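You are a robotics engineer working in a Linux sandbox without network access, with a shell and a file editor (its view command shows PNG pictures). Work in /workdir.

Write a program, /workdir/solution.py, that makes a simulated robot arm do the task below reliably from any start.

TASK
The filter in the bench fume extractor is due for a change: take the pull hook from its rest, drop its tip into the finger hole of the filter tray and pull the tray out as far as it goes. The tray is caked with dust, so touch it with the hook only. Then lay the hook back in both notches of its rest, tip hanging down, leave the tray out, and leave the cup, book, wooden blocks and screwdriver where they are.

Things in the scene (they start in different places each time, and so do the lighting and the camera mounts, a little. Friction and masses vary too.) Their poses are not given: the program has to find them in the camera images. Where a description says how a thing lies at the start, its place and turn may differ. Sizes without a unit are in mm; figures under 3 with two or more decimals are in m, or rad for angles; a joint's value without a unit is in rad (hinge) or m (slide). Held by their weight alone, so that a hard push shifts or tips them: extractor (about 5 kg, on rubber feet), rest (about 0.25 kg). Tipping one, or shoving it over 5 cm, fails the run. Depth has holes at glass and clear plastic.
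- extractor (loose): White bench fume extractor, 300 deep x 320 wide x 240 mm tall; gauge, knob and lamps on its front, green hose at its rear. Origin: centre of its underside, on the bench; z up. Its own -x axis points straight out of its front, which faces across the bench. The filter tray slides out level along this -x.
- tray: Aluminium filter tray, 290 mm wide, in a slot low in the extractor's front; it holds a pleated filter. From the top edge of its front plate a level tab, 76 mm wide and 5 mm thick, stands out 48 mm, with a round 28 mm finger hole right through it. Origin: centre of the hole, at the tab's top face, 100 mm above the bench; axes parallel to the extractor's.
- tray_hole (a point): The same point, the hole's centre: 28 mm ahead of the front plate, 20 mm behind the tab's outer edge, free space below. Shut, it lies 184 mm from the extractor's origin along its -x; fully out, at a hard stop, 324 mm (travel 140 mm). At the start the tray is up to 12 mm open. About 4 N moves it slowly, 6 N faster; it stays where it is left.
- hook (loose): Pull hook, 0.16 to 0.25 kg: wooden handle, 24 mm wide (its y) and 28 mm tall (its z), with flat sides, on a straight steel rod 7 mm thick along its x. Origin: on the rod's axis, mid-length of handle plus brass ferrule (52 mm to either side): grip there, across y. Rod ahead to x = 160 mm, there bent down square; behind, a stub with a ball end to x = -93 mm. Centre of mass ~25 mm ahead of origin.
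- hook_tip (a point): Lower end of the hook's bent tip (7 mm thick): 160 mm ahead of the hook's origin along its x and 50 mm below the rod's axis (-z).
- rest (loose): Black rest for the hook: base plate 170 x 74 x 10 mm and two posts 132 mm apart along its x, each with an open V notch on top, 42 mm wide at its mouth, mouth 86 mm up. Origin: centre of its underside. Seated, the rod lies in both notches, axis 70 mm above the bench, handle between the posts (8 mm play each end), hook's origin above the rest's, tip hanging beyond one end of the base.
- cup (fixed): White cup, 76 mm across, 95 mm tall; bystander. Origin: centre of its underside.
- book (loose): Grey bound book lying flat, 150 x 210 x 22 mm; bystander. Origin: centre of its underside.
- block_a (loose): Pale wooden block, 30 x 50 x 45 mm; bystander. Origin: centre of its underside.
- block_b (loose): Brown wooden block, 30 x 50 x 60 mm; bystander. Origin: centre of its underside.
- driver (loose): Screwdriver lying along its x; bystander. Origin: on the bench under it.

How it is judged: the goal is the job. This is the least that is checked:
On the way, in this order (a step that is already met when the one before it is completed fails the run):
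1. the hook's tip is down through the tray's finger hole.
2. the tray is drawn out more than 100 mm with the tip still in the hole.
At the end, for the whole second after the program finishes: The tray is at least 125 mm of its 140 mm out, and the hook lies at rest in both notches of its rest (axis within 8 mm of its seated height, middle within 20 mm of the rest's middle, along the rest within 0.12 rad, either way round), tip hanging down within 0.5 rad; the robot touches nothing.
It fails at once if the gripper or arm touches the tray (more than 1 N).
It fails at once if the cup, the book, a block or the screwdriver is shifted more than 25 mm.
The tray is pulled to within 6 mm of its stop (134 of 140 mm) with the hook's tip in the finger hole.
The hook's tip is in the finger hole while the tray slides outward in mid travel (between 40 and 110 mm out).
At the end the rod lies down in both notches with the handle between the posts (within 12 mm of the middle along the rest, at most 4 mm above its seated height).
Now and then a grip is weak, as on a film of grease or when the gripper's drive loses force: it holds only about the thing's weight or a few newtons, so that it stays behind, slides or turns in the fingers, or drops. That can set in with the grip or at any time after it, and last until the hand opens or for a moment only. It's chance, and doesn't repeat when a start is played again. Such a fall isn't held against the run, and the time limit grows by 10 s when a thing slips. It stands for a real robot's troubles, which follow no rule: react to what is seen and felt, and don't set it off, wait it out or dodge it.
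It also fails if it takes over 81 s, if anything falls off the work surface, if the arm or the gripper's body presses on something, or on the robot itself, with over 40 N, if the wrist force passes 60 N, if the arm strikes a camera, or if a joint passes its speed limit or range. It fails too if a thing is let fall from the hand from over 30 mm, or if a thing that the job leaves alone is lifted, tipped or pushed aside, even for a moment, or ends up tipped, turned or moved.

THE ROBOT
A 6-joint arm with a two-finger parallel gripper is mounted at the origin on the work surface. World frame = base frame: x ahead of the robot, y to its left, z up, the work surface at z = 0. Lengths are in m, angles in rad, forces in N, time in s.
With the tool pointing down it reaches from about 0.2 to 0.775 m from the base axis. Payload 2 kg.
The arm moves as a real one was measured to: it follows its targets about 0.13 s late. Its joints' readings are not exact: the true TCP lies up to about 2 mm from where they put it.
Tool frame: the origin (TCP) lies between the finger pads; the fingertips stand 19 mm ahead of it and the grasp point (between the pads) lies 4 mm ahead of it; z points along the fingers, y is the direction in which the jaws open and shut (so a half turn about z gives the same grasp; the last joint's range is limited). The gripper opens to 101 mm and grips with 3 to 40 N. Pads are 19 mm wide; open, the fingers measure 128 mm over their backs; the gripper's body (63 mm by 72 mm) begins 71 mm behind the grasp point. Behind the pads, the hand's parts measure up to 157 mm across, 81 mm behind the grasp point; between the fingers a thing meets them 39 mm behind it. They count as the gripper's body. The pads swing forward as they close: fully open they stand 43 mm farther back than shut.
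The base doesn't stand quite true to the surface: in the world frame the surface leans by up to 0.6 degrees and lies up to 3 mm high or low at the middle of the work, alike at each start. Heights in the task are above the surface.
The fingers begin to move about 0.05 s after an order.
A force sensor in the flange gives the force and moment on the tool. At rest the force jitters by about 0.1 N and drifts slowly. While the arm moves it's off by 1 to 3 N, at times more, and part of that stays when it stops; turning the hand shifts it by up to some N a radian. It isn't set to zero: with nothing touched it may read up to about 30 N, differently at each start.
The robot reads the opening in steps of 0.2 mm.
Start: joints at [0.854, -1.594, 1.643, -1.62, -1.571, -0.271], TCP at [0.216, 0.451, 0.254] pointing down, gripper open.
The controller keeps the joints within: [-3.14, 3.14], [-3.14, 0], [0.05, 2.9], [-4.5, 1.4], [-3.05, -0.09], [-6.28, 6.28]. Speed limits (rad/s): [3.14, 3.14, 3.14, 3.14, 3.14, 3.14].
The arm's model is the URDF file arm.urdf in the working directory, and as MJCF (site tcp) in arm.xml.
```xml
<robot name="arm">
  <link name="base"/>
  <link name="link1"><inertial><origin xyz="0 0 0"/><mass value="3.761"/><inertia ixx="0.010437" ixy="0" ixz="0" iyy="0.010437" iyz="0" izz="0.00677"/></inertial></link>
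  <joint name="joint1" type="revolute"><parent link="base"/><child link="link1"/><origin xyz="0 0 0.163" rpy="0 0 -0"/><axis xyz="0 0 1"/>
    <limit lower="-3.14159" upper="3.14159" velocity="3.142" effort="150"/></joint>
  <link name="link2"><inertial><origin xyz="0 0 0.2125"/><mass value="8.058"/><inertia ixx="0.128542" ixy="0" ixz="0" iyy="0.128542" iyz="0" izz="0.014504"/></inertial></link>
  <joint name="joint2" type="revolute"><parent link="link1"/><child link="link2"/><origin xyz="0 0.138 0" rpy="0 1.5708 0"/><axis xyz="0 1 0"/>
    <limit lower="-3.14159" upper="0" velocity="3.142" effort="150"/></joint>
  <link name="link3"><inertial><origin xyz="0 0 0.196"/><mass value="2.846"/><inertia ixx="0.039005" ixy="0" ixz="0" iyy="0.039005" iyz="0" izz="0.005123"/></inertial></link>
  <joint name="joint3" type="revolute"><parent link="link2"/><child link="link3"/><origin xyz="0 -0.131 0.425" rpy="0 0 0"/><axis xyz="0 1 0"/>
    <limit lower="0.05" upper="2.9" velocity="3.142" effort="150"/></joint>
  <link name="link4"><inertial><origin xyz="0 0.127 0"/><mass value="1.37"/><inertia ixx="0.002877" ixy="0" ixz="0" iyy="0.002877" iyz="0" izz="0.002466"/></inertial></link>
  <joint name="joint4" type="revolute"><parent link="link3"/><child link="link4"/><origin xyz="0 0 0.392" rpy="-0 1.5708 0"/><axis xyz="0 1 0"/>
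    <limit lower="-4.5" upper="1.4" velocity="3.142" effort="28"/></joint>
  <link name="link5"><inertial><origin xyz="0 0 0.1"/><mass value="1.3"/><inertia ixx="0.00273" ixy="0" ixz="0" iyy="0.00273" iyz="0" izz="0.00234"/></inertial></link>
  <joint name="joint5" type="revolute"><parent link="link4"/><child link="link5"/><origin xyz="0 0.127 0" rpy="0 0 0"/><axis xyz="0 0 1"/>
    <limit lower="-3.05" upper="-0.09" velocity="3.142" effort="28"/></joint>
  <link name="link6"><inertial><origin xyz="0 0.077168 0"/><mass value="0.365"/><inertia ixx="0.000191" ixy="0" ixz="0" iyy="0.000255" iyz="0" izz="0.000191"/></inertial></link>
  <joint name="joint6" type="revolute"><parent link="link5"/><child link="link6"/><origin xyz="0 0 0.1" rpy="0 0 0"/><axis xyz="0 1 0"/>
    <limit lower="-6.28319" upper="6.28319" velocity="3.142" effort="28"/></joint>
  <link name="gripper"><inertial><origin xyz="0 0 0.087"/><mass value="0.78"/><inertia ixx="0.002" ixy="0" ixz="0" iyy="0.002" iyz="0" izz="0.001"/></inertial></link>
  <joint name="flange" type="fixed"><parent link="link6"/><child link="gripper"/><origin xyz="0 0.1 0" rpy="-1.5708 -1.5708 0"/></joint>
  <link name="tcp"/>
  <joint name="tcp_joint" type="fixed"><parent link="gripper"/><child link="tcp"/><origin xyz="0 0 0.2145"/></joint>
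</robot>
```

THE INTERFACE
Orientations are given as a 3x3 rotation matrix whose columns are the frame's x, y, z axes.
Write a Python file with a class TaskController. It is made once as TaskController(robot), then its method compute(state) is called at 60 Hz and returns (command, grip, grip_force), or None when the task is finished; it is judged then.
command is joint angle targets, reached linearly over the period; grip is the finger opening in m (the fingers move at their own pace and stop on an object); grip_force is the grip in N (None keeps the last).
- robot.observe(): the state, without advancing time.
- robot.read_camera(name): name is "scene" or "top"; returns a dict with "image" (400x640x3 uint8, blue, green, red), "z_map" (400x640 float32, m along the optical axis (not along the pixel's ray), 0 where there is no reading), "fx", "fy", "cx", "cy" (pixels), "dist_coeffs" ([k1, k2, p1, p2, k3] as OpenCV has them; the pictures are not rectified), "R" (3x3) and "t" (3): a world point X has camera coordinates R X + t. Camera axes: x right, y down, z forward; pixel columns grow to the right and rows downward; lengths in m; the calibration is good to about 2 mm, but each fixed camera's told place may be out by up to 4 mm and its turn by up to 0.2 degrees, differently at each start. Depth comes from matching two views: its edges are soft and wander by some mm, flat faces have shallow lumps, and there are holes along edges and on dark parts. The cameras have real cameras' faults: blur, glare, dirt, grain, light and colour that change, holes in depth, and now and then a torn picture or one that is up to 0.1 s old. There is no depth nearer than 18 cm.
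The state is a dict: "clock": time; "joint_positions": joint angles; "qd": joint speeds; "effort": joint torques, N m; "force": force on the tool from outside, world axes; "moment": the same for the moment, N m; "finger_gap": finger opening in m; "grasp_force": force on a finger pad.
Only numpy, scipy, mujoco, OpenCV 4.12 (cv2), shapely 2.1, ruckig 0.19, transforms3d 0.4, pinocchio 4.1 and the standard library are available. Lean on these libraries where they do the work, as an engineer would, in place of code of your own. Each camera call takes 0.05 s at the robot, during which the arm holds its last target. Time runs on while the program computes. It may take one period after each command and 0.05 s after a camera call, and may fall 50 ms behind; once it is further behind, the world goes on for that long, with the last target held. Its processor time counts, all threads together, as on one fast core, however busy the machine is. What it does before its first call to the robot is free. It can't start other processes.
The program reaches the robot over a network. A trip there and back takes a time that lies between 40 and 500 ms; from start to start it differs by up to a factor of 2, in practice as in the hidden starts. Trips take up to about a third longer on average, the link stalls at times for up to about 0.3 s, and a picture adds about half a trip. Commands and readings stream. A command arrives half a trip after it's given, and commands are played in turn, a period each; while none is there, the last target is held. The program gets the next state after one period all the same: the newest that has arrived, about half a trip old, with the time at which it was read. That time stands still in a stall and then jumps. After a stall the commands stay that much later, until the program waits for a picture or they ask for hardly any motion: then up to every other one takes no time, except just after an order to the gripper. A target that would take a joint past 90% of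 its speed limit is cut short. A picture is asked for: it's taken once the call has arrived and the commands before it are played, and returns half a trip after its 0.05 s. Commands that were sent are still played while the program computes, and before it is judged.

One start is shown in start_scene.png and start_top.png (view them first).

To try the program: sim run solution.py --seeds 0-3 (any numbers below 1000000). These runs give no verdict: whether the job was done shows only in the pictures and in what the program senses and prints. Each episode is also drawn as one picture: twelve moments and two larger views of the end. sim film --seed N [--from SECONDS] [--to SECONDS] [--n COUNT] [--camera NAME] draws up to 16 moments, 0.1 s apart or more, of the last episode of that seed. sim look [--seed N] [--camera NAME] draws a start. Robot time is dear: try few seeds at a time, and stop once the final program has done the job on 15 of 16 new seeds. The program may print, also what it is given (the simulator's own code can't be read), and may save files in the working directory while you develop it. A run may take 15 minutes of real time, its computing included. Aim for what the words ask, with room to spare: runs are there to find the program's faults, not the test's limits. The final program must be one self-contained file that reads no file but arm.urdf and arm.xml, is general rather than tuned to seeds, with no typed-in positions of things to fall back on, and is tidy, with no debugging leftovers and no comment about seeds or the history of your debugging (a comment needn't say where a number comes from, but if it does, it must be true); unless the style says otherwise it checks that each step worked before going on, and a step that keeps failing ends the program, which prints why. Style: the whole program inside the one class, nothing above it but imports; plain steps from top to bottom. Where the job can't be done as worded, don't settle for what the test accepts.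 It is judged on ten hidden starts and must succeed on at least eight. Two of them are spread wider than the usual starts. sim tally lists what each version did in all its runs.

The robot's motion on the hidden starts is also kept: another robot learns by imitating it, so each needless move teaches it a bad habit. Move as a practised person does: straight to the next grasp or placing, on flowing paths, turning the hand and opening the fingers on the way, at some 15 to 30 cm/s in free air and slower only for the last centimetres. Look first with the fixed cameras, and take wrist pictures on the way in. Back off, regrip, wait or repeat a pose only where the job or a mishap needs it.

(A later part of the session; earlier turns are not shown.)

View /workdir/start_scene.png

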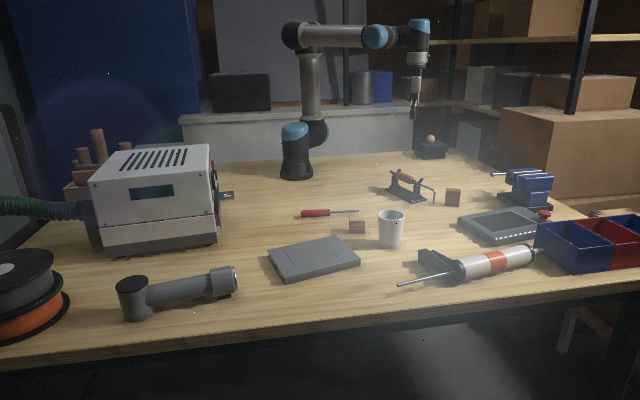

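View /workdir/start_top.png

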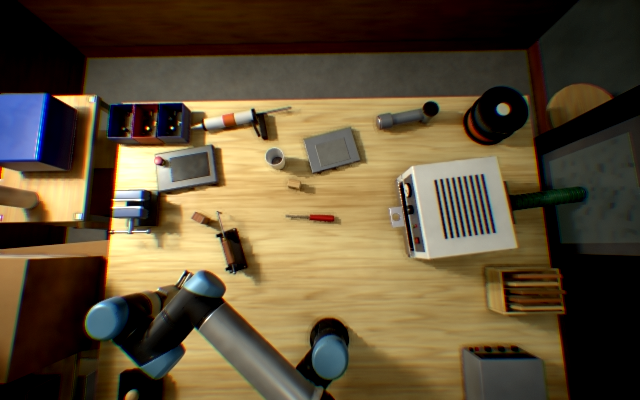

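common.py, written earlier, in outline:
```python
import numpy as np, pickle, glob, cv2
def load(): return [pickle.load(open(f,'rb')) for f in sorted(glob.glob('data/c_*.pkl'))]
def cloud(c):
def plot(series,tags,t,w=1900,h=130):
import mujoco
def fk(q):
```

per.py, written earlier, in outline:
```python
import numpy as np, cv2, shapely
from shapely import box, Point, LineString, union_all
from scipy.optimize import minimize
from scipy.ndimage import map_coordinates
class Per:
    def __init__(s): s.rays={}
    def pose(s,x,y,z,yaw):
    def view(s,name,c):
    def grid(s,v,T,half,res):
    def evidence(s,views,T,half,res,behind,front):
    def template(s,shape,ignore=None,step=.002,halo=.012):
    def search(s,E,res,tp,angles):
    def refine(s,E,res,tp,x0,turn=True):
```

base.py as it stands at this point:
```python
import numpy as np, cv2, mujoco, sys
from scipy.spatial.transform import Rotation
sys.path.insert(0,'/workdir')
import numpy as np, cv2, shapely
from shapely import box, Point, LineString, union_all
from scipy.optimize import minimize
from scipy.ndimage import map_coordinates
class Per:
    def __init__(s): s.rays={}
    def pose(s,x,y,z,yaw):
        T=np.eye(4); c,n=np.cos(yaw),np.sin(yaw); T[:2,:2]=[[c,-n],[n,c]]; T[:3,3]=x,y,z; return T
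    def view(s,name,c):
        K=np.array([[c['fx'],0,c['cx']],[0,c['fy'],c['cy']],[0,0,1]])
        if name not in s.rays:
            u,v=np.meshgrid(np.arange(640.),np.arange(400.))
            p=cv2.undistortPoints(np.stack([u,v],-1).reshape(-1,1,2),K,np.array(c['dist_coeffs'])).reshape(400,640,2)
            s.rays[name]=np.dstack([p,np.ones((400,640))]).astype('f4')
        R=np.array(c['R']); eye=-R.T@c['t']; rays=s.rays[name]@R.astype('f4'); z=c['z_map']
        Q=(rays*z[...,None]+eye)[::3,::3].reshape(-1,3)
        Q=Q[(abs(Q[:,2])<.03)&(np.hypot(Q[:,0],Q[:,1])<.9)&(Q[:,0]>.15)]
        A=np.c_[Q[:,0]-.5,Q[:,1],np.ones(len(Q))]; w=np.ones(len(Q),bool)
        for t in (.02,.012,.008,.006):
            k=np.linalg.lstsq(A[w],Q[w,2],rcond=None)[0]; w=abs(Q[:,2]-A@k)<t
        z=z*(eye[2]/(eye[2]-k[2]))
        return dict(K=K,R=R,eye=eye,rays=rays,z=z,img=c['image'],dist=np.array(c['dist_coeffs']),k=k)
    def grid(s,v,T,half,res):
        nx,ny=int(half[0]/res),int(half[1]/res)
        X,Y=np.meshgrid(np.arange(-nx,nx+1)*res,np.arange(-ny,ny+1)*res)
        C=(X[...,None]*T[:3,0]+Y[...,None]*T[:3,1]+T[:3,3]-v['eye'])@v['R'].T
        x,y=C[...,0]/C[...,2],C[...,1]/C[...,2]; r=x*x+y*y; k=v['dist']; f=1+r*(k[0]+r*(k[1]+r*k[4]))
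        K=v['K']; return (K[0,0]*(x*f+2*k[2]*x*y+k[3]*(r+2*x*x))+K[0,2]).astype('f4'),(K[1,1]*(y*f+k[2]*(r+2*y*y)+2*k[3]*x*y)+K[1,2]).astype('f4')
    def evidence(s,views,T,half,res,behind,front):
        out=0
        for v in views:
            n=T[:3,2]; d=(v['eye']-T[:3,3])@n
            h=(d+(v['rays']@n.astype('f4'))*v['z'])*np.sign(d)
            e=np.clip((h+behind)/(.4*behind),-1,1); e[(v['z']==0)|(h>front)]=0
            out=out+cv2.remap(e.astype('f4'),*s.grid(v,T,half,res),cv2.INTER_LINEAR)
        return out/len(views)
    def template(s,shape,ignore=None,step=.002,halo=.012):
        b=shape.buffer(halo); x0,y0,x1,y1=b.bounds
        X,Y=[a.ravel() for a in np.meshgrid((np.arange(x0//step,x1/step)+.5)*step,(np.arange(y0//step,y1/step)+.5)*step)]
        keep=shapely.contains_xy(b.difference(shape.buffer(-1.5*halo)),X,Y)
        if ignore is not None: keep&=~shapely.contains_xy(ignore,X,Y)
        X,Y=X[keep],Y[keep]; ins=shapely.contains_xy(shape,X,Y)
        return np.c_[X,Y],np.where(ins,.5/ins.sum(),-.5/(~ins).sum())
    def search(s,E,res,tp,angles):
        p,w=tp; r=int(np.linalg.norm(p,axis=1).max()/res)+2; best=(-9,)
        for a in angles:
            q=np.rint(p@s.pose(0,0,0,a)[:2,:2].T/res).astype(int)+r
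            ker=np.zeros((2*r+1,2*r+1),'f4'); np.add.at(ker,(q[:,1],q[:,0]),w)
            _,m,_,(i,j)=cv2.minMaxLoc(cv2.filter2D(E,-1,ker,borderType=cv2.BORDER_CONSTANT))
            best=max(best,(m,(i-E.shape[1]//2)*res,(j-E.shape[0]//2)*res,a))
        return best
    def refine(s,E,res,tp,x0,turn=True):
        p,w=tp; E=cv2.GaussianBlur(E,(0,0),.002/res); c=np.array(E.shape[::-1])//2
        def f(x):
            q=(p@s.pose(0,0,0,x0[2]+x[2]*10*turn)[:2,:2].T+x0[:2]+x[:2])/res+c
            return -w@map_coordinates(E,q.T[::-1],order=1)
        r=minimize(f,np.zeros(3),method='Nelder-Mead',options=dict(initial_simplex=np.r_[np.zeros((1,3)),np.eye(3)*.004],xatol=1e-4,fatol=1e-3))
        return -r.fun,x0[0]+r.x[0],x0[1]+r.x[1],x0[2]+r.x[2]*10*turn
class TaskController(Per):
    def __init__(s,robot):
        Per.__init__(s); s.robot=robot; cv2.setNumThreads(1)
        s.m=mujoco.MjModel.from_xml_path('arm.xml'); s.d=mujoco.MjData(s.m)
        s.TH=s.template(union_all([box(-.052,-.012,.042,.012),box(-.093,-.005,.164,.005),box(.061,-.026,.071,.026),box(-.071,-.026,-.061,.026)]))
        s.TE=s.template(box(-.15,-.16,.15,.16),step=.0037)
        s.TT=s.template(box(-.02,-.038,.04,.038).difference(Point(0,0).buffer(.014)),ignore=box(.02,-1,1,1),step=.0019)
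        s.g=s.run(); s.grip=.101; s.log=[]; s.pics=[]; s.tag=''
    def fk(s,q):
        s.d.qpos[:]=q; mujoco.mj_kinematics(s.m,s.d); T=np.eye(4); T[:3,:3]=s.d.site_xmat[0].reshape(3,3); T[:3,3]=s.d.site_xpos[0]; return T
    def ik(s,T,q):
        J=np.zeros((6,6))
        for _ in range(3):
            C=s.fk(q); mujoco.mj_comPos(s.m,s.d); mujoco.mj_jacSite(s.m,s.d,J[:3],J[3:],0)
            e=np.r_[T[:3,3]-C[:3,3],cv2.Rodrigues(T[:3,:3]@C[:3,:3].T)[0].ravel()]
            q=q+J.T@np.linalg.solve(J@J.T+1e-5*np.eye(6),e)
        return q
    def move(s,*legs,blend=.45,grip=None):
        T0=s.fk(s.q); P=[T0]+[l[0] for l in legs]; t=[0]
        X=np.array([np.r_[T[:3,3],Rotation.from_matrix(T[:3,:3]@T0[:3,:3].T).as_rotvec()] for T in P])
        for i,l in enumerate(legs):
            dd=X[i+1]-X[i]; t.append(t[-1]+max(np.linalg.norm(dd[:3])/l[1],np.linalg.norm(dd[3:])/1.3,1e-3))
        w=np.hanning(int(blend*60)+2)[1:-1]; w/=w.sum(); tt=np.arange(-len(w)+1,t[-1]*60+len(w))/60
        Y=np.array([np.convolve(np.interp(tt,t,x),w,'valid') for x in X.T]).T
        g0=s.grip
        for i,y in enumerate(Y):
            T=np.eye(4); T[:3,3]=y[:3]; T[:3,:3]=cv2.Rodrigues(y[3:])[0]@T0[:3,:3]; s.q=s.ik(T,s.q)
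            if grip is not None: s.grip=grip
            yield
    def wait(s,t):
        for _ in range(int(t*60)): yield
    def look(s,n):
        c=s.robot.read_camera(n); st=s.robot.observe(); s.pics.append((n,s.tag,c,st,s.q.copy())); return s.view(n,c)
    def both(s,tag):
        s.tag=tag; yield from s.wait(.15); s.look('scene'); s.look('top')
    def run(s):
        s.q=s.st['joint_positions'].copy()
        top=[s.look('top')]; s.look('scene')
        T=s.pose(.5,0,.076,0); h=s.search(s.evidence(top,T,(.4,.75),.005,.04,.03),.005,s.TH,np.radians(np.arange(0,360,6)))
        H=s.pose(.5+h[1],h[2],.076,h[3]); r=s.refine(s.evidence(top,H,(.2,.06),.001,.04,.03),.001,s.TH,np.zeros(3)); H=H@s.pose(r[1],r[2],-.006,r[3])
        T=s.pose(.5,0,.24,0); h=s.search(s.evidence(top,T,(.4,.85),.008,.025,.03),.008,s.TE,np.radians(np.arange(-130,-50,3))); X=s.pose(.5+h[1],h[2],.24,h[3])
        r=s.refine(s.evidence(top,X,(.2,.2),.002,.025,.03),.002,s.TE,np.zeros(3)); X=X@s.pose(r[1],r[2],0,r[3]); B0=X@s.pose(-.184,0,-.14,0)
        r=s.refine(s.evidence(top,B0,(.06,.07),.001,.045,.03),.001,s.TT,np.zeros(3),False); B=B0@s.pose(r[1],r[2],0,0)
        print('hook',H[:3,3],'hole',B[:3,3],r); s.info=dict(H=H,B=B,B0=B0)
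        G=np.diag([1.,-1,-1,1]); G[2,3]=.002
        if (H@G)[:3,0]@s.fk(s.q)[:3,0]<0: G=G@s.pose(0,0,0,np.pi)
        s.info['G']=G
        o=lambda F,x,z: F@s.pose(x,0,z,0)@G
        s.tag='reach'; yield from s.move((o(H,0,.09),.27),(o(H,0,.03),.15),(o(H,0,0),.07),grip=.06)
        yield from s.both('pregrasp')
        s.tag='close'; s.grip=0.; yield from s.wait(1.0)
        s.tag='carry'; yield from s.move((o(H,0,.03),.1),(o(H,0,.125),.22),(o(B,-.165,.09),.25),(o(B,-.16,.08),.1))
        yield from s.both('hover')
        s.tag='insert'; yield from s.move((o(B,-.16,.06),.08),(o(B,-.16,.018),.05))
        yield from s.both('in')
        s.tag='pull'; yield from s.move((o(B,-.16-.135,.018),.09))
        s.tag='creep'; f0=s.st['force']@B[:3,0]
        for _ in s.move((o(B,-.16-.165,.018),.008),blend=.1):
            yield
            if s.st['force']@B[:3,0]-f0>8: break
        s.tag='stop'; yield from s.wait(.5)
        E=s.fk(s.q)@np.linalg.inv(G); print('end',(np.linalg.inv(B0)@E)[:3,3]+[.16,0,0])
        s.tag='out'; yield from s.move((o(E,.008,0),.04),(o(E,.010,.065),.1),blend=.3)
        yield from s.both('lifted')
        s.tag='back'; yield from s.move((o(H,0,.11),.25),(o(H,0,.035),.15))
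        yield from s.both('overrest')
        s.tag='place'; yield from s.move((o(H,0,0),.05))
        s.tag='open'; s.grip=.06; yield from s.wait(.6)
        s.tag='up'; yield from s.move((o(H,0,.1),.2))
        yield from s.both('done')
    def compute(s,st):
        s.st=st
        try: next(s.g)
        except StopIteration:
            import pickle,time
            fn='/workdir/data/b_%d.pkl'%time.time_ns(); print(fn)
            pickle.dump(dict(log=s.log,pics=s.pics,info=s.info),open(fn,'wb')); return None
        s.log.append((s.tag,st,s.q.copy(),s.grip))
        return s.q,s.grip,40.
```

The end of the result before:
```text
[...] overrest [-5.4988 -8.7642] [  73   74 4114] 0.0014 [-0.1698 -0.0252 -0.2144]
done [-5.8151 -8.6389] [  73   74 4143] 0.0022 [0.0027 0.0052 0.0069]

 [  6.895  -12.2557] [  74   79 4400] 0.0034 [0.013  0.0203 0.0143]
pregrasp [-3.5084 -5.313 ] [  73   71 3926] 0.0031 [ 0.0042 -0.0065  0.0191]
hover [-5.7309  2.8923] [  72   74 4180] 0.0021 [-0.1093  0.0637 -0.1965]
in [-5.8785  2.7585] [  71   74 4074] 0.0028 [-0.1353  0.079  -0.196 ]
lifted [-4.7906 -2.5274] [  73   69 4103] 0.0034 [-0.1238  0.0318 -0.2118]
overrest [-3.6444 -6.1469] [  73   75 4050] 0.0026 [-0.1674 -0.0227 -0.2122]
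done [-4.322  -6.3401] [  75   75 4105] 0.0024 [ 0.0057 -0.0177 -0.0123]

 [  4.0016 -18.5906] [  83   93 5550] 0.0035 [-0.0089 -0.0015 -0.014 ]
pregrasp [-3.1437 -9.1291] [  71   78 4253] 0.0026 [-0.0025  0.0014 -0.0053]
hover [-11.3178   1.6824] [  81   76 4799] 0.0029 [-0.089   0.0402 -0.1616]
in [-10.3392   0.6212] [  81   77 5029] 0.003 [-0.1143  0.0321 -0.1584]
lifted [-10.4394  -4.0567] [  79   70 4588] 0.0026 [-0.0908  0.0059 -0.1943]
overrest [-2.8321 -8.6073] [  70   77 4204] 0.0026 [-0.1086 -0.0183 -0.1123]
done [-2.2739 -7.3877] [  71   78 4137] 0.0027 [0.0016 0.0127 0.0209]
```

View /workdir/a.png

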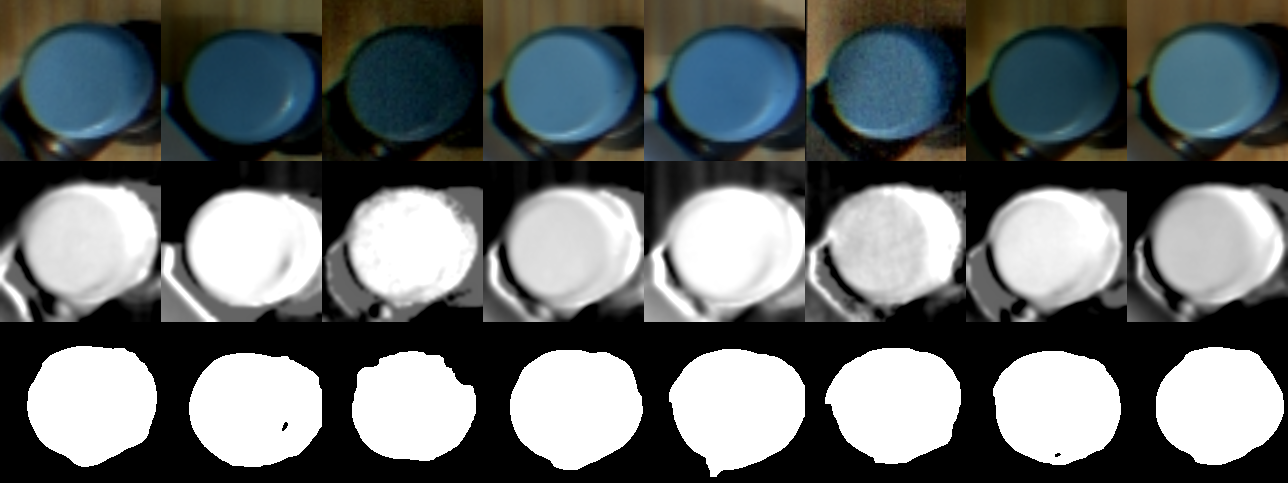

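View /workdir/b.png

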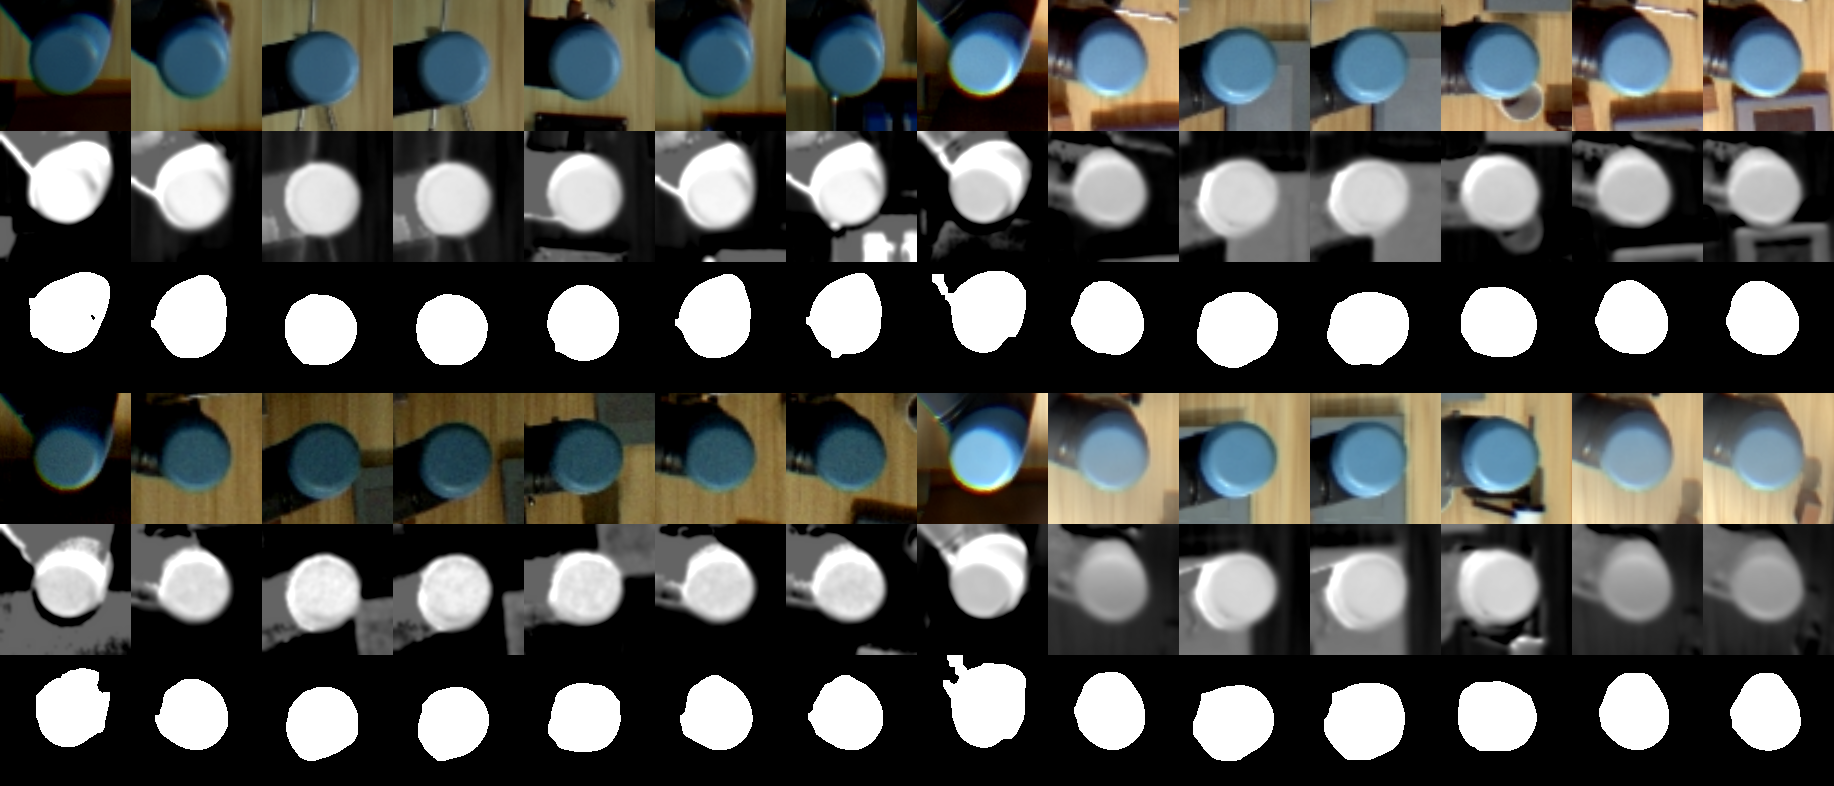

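```bash
cd /workdir; cat > t3.py <<'E'
from common import *
from per import *
s=Per()
B=[pickle.load(open(f,'rb')) for f in sorted(glob.glob('data/b_*'))]
side=union_all([box(-.052,-.016,.042,.016),box(.04,-.009,.052,.009),box(-.093,-.005,.164,.005),box(.155,-.05,.165,0)])
TS=s.template(side,step=.0019)
TT=s.template(box(-.02,-.038,.04,.038).difference(Point(0,0).buffer(.014)),ignore=box(.02,-1,1,1),step=.0019)
UP=np.array([[1,0,0,0],[0,0,-1,0],[0,1,0,0],[0,0,0,1.]])
rows=[]
for b in B:
    I=b['info']; row=[]
    L=b['log']; R=np.array([fk(l[1]['joint_positions'])[:3,:3] for l in L]); Mt=np.einsum('nij,ni->nj',R,np.array([l[1]['moment'] for l in L]))
    p=np.array([(np.linalg.inv(I['B'])@fk(l[1]['joint_positions']))[0,3]+.16 for l in L]); k=[l[0] for l in L].index('pull'); my=Mt[:,1]-Mt[k,1]
    i0=k+np.argmax(my[k:]>.3); i1=i0+40+np.argmax(my[i0+40:]>1.8); print('engage err',(p[i0]+.0105)*1000,'travel',(p[i0]-p[i1])*1000,'lat',(Mt[i1-20]-Mt[k]))
    for n,t,c,st,q in b['pics']:
        if n=='scene' and t in('hover','in','lifted'):
            v=s.view(n,c); H=fk(q)@np.linalg.inv(I['G']); P=H@UP
            E=s.evidence([v],P,(.22,.11),.001,.05,.035); E[130:,220-20:220+20]=0
            r=s.refine(E,.001,TS,np.zeros(3)); 
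            Bt=I['B'] if t!='lifted' else I['B']@s.pose(-.135,0,0,0)
            r2=s.refine(s.evidence([v],Bt,(.06,.07),.001,.045,.03),.001,TT,np.zeros(3),False)
            hp=(Bt@[r2[1],r2[2],0,1])[:3]; d=hp-v['eye']; hp=v['eye']+d*((P[:3,3]-v['eye'])@P[:3,2])/(d@P[:3,2]); dd=P[:3,:3].T@(hp-Bt[:3,3])
            print(t,np.array(r)*1000,np.array(r2)*1000,dd*1000,'tip-hole',(r[1]-dd[0])*1000)
            im=cv2.remap(v['img'],*s.grid(v,P,(.22,.11),.001),cv2.INTER_CUBIC); e=cv2.cvtColor(((E+1)*127).astype('u1'),8)
            pts=np.array(side.exterior.coords)@s.pose(0,0,0,r[3])[:2,:2].T+r[1:3]
            for a in (im,e): cv2.polylines(a,[np.rint(pts*1000+[220,110]).astype('i4')],True,(0,0,255))
            if t!='in': row+=[im[::-1],e[::-1]]
    rows.append(np.hstack(row))
cv2.imwrite('a.png',np.vstack(rows))
E
python3 t3.py
```

View /workdir/a.png

```text
engage err 6.459932567129419 travel 137.30631205817917 lat [ 0.0604  1.325  -0.0312]
hover [407.9253  -2.4596  -8.7658   7.7678] [433.6787   7.4434  20.3524   0.    ] [ 5.4495 -7.3689  0.    ] tip-hole -7.9091260354486845
in [473.0151  -4.4952  -7.5599   7.6434] [389.7411   9.1504  17.5052   0.    ] [ 7.4646 -6.3229  0.0001] tip-hole -11.959856732710387
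lifted [399.0842   1.4884  -7.4985 -24.9132] [387.6491   8.5537  21.5458   0.    ] [ 4.0126 -7.8085 -0.0008] tip-hole -2.524235782815281
engage err -2.766427739853925 travel 139.04613090308624 lat [ 0.2421  1.2696 -0.1283]
hover [452.4061   0.614   -5.1405  -8.4229] [507.5361  -2.45    13.6498   0.    ] [-1.0553 -5.4728 -0.0008] tip-hole 1.6693223919519926
in [479.8787   0.2257  -4.7572  -3.0677] [427.8338  -2.3503   9.1512   0.    ] [-1.4184 -3.6535 -0.0008] tip-hole 1.6440423962288806
lifted [484.2917   1.7748  -4.747  -10.8279] [477.4372  -3.8498  15.6463   0.    ] [-4.2644 -6.2848 -0.0016] tip-hole 6.039175190200762
engage err 1.5957187039467493 travel 133.79257026989143 lat [-0.1546  1.2692  0.0688]
hover [492.247   -0.262   -0.5029  -3.8768] [430.5633  -0.7498  -2.1508   0.    ] [-1.365   0.8226  0.    ] tip-hole 1.102976803141578
in [496.0591  -1.8008  -0.4974 -18.581 ] [334.9763  -1.2468  -2.4903   0.    ] [-1.9577  0.9522  0.0001] tip-hole 0.15695289978260923
lifted [465.3235   1.9756   0.1886 -13.0876] [467.6587   0.7499   0.7502   0.    ] [ 0.8744 -0.2874 -0.0007] tip-hole 1.1012141704689833
engage err -7.683356275051021 travel 130.63284447097698 lat [ 0.0455  1.2872 -0.0085]
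hover [493.3411   5.7788   1.1266 -13.7051] [437.4269  -1.021   -2.0232   0.    ] [-1.527   0.8266  0.    ] tip-hole 7.305851252938698
in [463.4957   4.8529  -0.4897   4.451 ] [358.9945  -2.2493  -3.4654   0.    ] [-3.1107  1.4139  0.0001] tip-hole 7.963620999215363
lifted [443.7043   9.5266   1.3503  -7.7255] [430.8763   4.2553   5.4493   0.    ] [ 4.9487 -2.2421 -0.0007] tip-hole 4.577919799415471
```

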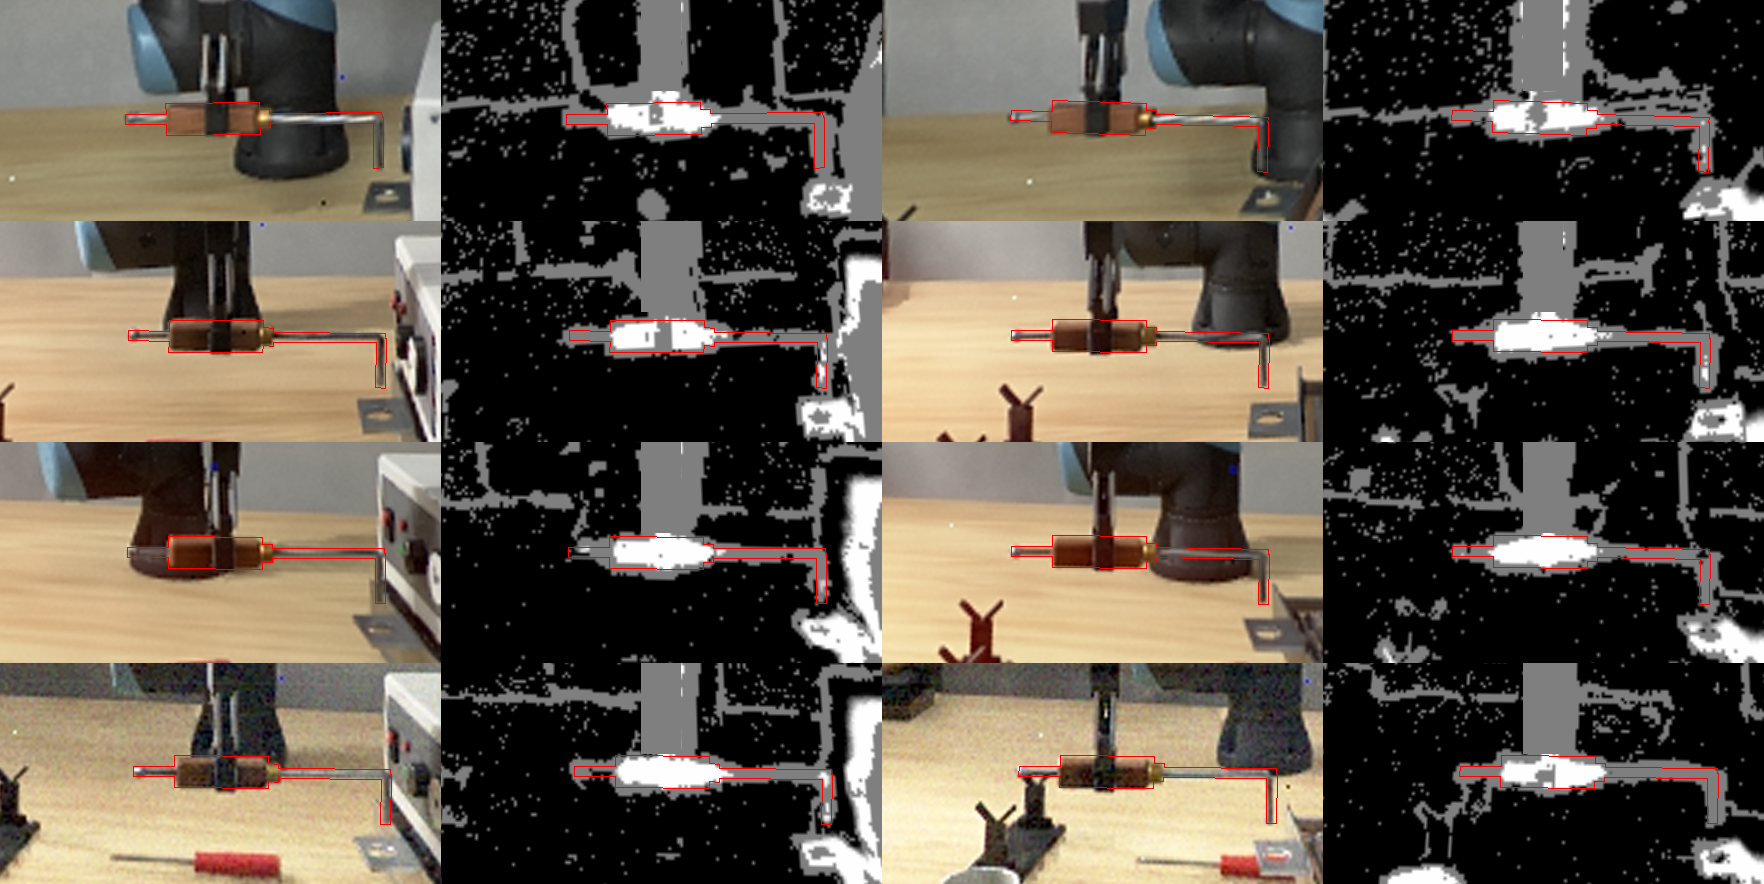

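```bash
cd /workdir; python3 - <<'E'
src=open('base.py').read()
i=src.index("        yield from s.both('pregrasp')"); j=src.index("    def compute")
body='''        s.f=3. if MODE=='weak' else 40.
        s.tag='close'; s.grip=0.; yield from s.wait(.7)
        s.tag='carry'
        for i,_ in enumerate(s.move((o(H,0,.03),.1),(o(H,0,.125),.22),(o(B,-.165,.09),.25),(o(B,-.16,.08),.1))):
            yield
            if MODE=='carry' and i==120: s.grip=.03; break
        if MODE!='carry':
            yield from s.both('hover')
        if MODE in ('pull','back','weakpull'):
            s.tag='insert'; yield from s.move((o(B,-.16,.06),.08),(o(B,-.16,.018),.05))
            s.tag='pull'
            if MODE=='weakpull': s.f=3.
            for i,_ in enumerate(s.move((o(B,-.16-.13,.018),.07))):
                yield
                if MODE=='pull' and i==70: s.grip=.03; break
            if MODE=='weakpull': yield from s.both('pulled')
            if MODE!='pull':
                E=s.fk(s.q)@np.linalg.inv(G)
                s.tag='out'; yield from s.move((o(E,.008,0),.04),(o(E,.010,.07),.1),blend=.3)
                yield from s.both('lifted')
        s.tag='drop'; s.grip=.04; yield from s.wait(.6)
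        T=s.fk(s.q); T[2,3]=.27; home=T.copy(); home[:3,3]=.216,.451,.254
        yield from s.move((T,.3),(home,.35))
        yield from s.both('done'); s.look('top')
'''
for m in ('weak','carry','pull','back','weakpull'):
    open('x_%s.py'%m,'w').write("MODE=%r\n"%m+(src[:i]+body+src[j:]).replace('s.grip,40.','s.grip,getattr(s,"f",40.)').replace('data/b_','data/x_%s_'%m))
E
(sim run x_weak.py --seeds 4; sim run x_carry.py --seeds 5-6; sim run x_pull.py --seeds 7; sim run x_back.py --seeds 8;  sim run x_weakpull.py --seeds 9) 2>&1 | grep -v hook
```

```text
seed 4: ran (13.55 s, 0.27 s of it while the program computed)
  peaks (forces smoothed over 0.04 s; joint_speed as a share of its limit): {'wrist_N': 4.41, 'joint_speed': 0.29}
  printed:
    /workdir/data/x_weak_1799224450987635594.pkl
seed 4 drawn, picture: /workdir/pics/film_13_4.png
1 run
seed 5: ran (10.93 s, 0.28 s of it while the program computed)
  peaks (forces smoothed over 0.04 s; joint_speed as a share of its limit): {'wrist_N': 6.61, 'joint_speed': 0.32}
  printed:
    /workdir/data/x_carry_1799224470465762079.pkl
seed 6: ran (11.5 s, 0.22 s of it while the program computed)
  peaks (forces smoothed over 0.04 s; joint_speed as a share of its limit): {'wrist_N': 5.86, 'joint_speed': 0.29}
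  printed:
    /workdir/data/x_carry_1799224469507015610.pkl
seed 5 drawn, picture: /workdir/pics/film_15_5.png
seed 6 drawn, picture: /workdir/pics/film_15_6.png
2 run
seed 7: ran (16.91 s, 0.24 s of it while the program computed)
  peaks (forces smoothed over 0.04 s; joint_speed as a share of its limit): {'wrist_N': 5.65, 'joint_speed': 0.33}
  printed:
    /workdir/data/x_pull_1799224500630907769.pkl
seed 7 drawn, picture: /workdir/pics/film_16_7.png
1 run
seed 8: ran (19.35 s, 0.27 s of it while the program computed)
  peaks (forces smoothed over 0.04 s; joint_speed as a share of its limit): {'wrist_N': 6.06, 'joint_speed': 0.27}
  printed:
    /workdir/data/x_back_1799224532847313115.pkl
seed 8 drawn, picture: /workdir/pics/film_17_8.png
1 run
seed 9: ran (20.32 s, 0.23 s of it while the program computed)
  peaks (forces smoothed over 0.04 s; joint_speed as a share of its limit): {'wrist_N': 7.64, 'joint_speed': 0.31}
  printed:
    /workdir/data/x_weakpull_1799224571022000889.pkl
seed 9 drawn, picture: /workdir/pics/film_18_9.png
1 run
```

```bash
cd /workdir; python3 -c "
from common import *
fs=sorted(glob.glob('data/x_*')); print(fs)
B=[pickle.load(open(f,'rb')) for f in fs]
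def col(c):
    im=cv2.applyColorMap(np.clip((cloud(c)[...,2]+.02)/.15*255,0,255).astype('u1'),cv2.COLORMAP_TURBO); im[c['z_map']==0]=0; return im
rows=[]
for b in B:
    up=lambda x:cv2.resize(x[130:280,200:440],None,fx=2,fy=2,interpolation=2)
    sc=[p[2] for p in b['pics'] if p[0]=='scene']; tp=[p[2] for p in b['pics'] if p[0]=='top']
    rows.append(np.hstack([up(sc[-2]['image']),up(sc[-1]['image']),up(tp[-1]['image']),up(col(tp[-1]))]))
cv2.imwrite('b.png',np.vstack(rows))
ims=[]
for b in B[-2:]:
    L=b['log']; t=np.arange(len(L))/60; R=np.array([fk(l[1]['joint_positions'])[:3,:3] for l in L])
    M=np.array([l[1]['moment'] for l in L]); Mt=np.einsum('nij,ni->nj',R,M)
    ims+=[sig(L),plot([('M tool',np.clip(Mt-Mt[0],-.3,.3))],[l[0] for l in L],t,h=220)]
cv2.imwrite('a.png',np.vstack(ims))
"
```

View /workdir/b.png

View /workdir/a.png

```text
['data/x_back_1799224532847313115.pkl', 'data/x_carry_1799224469507015610.pkl', 'data/x_carry_1799224470465762079.pkl', 'data/x_pull_1799224500630907769.pkl', 'data/x_weak_1799224450987635594.pkl', 'data/x_weakpull_1799224571022000889.pkl']
```

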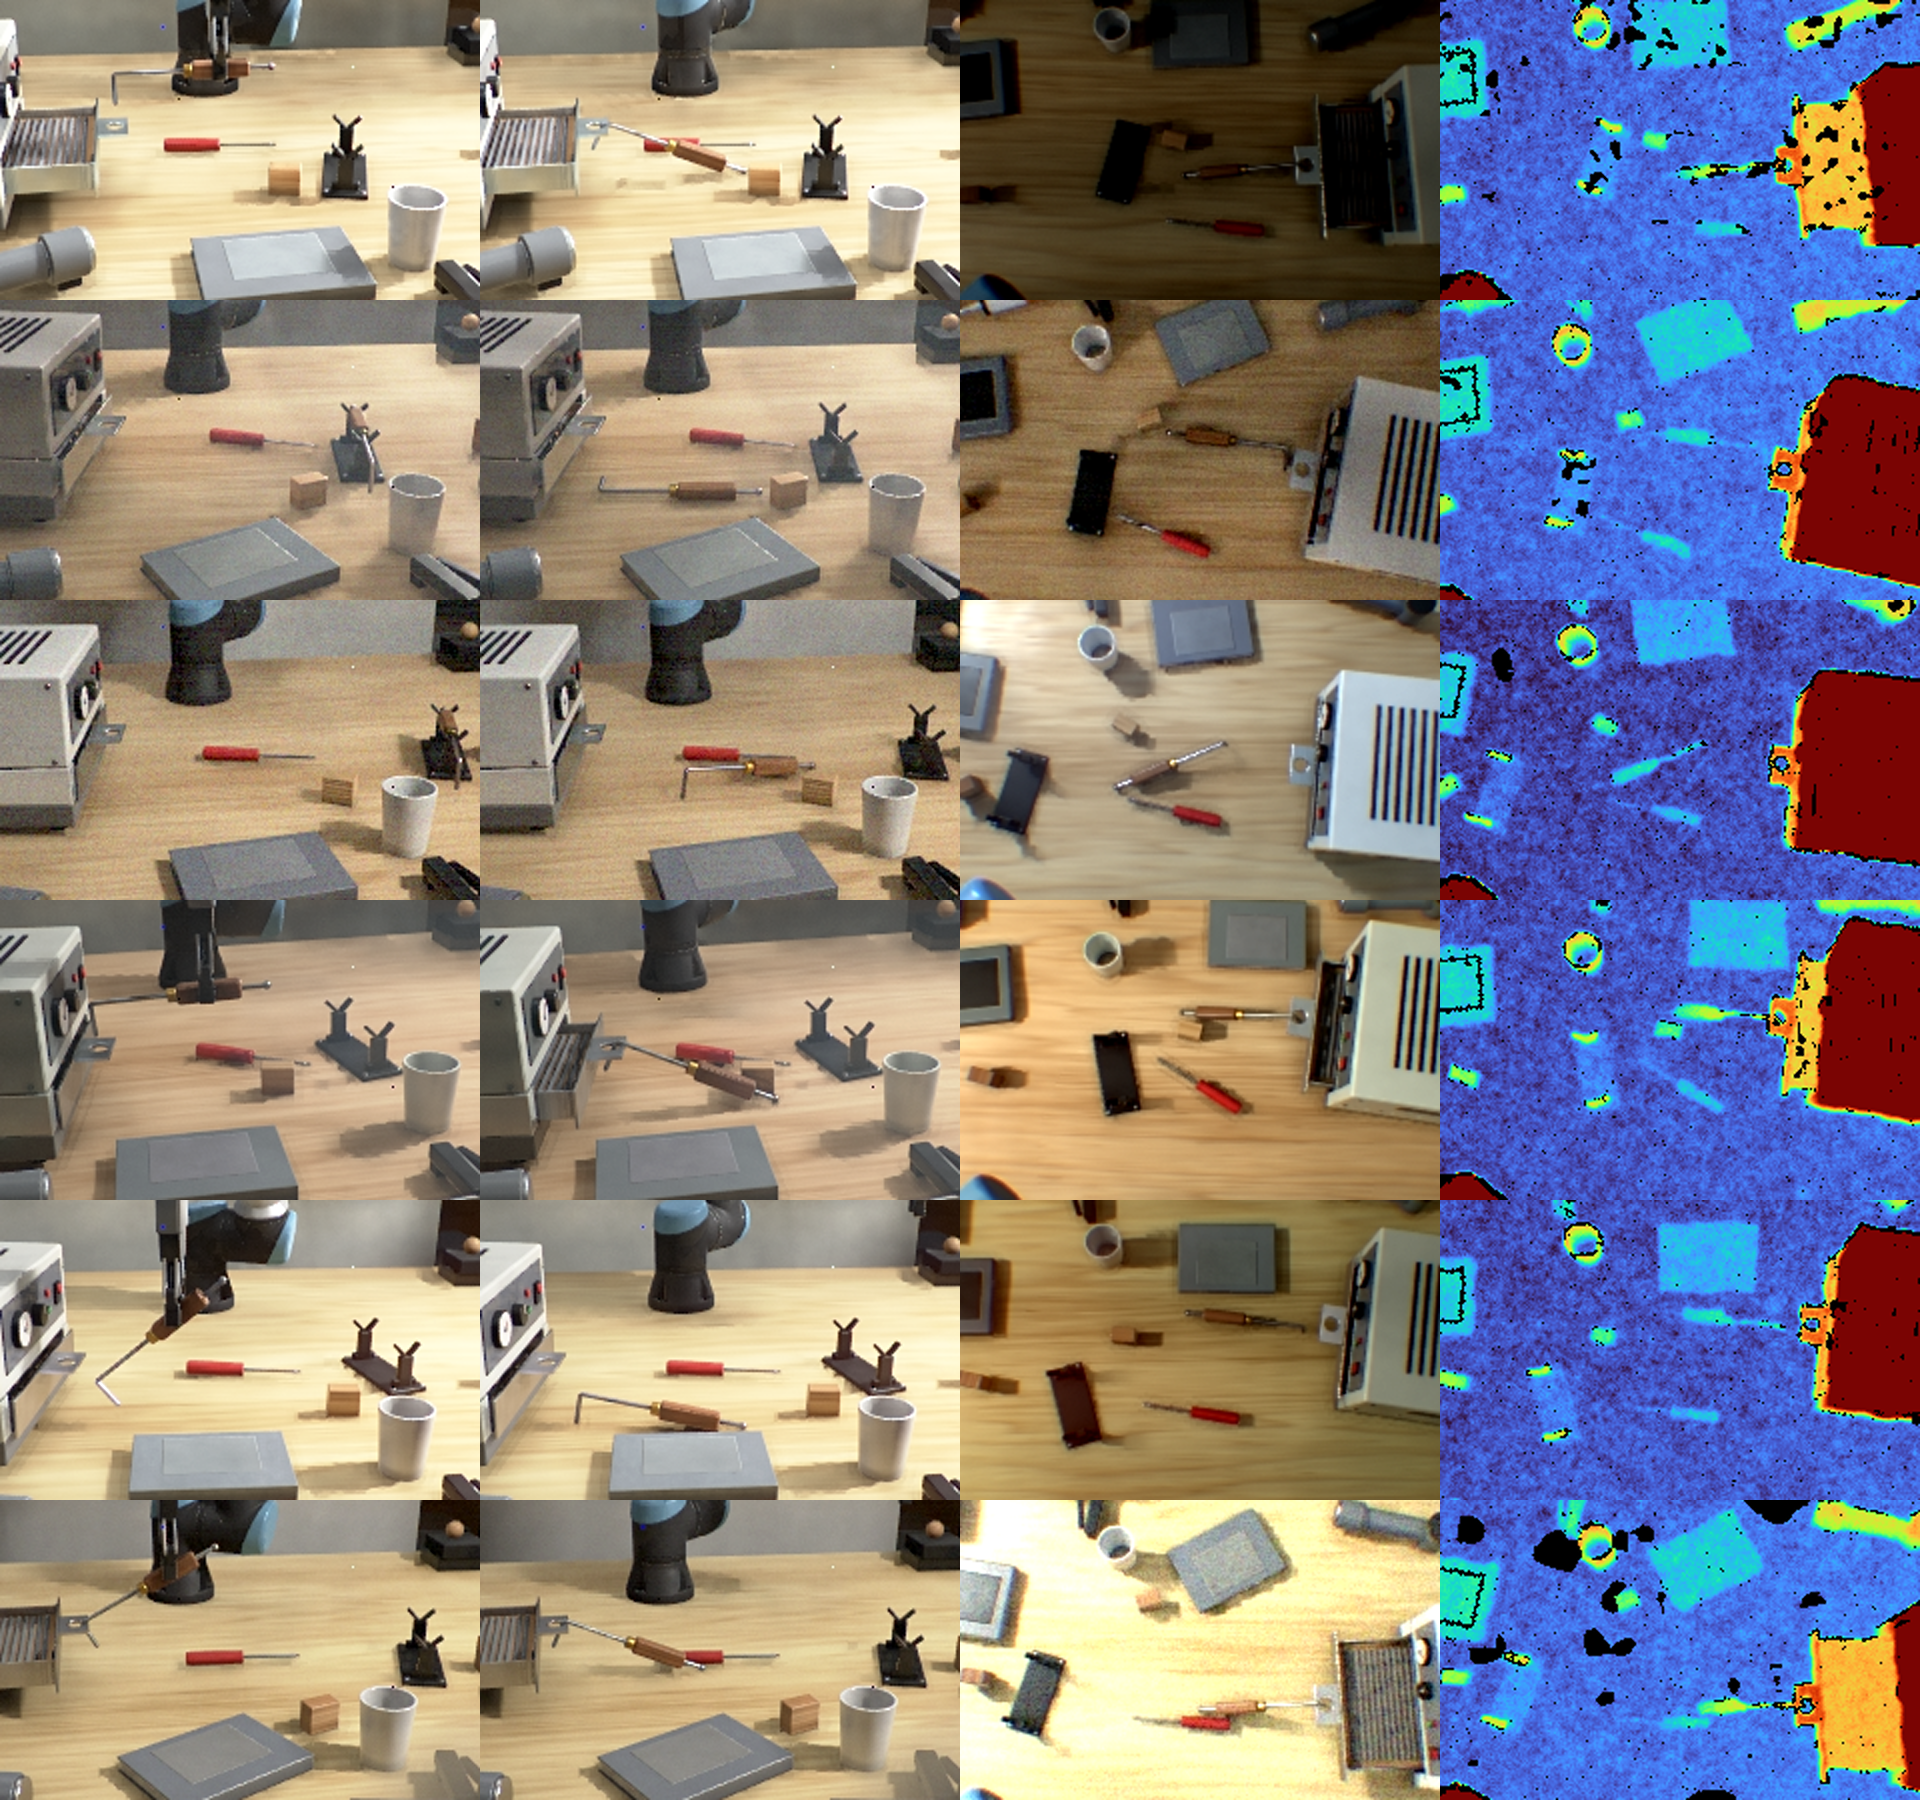

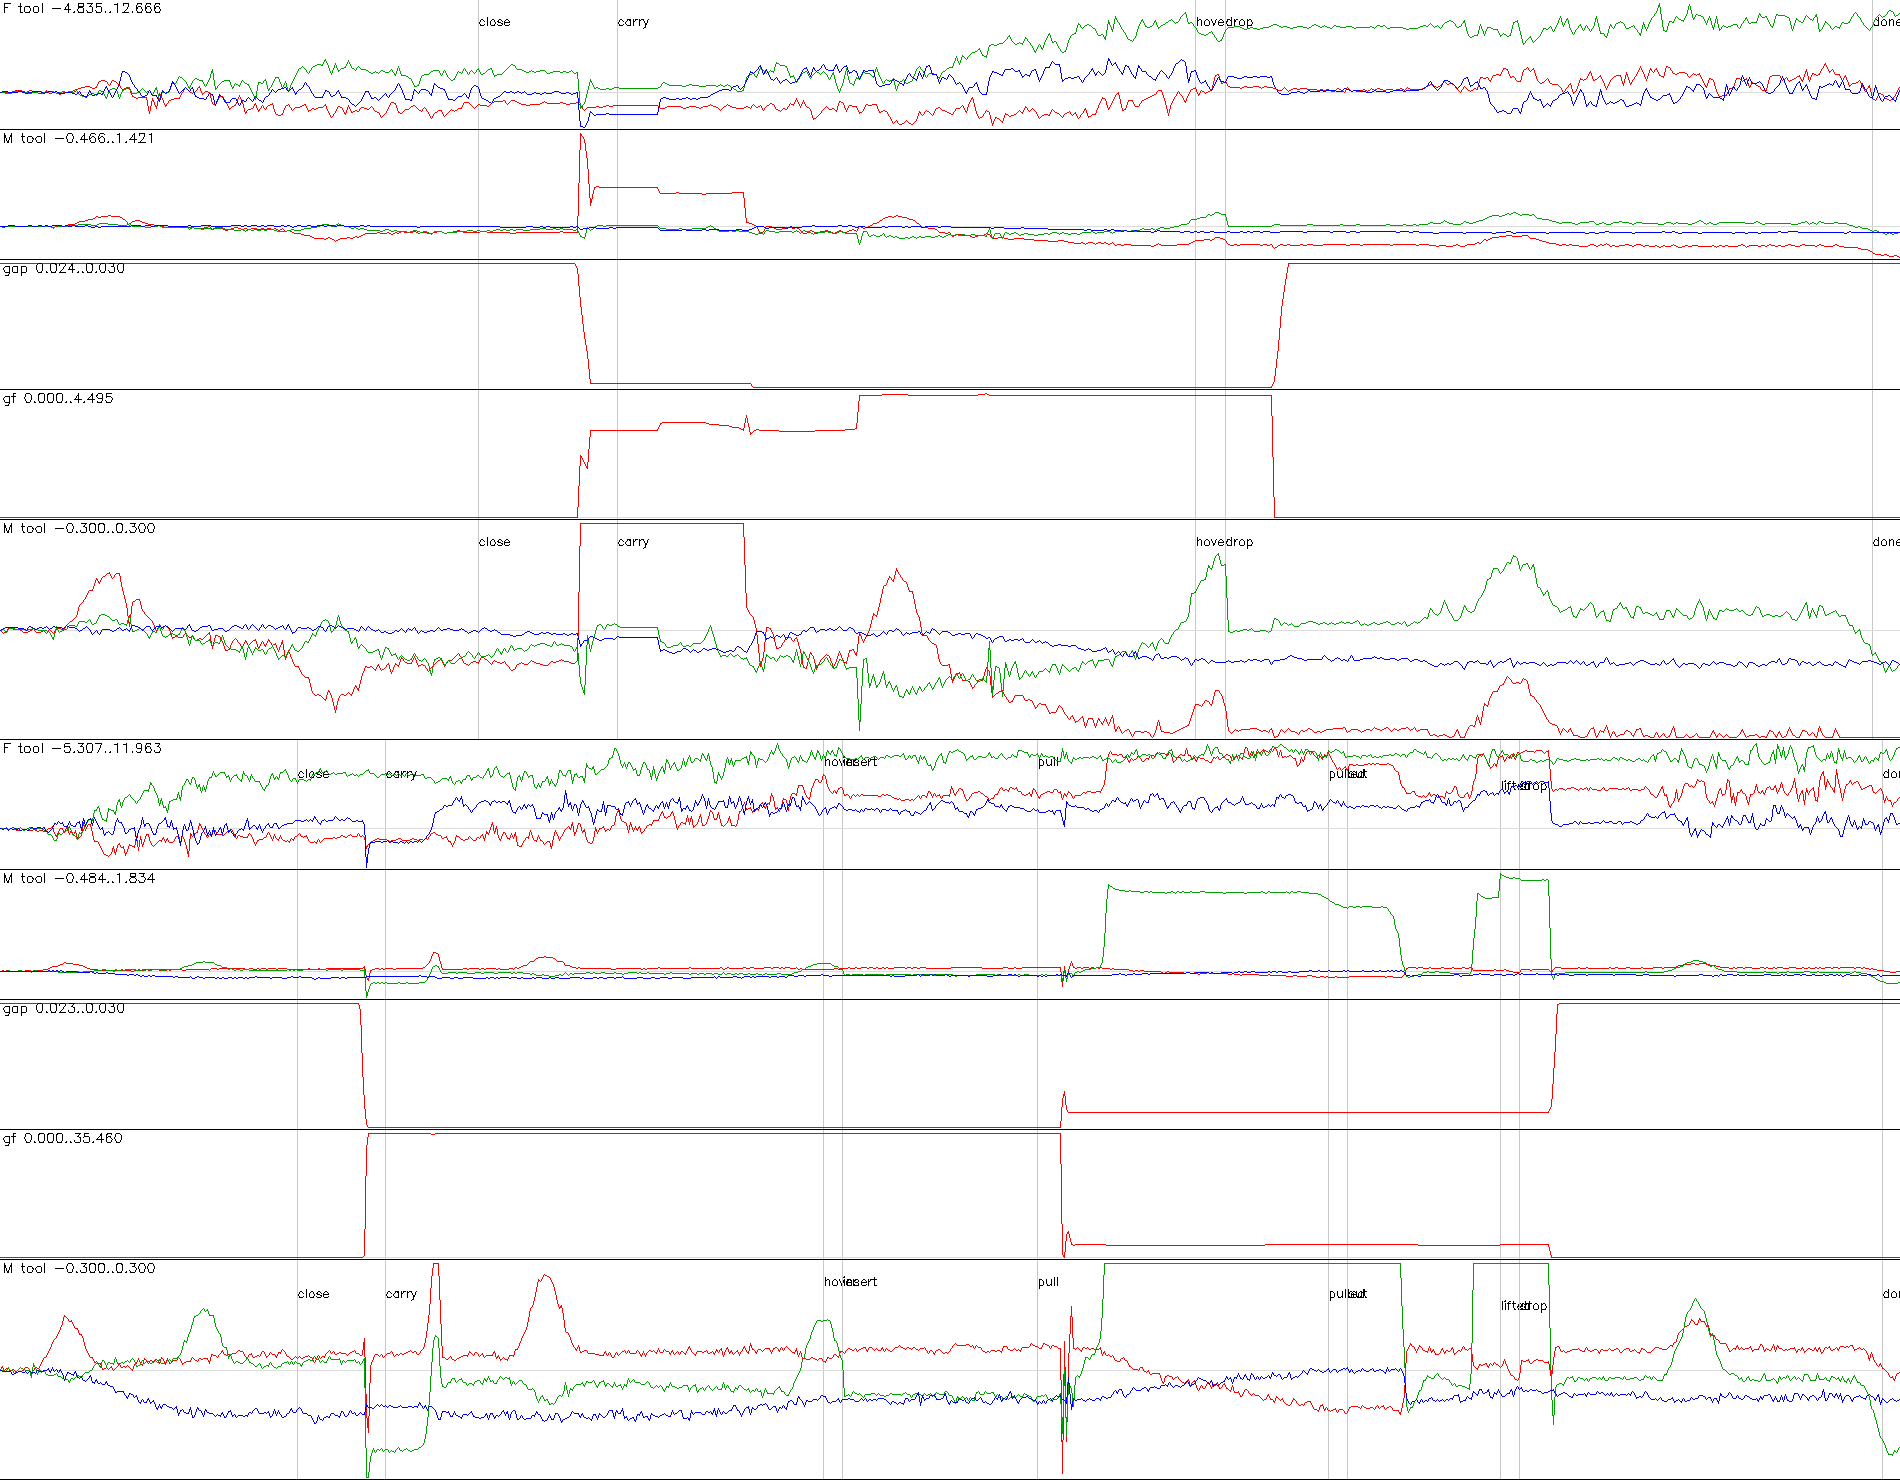

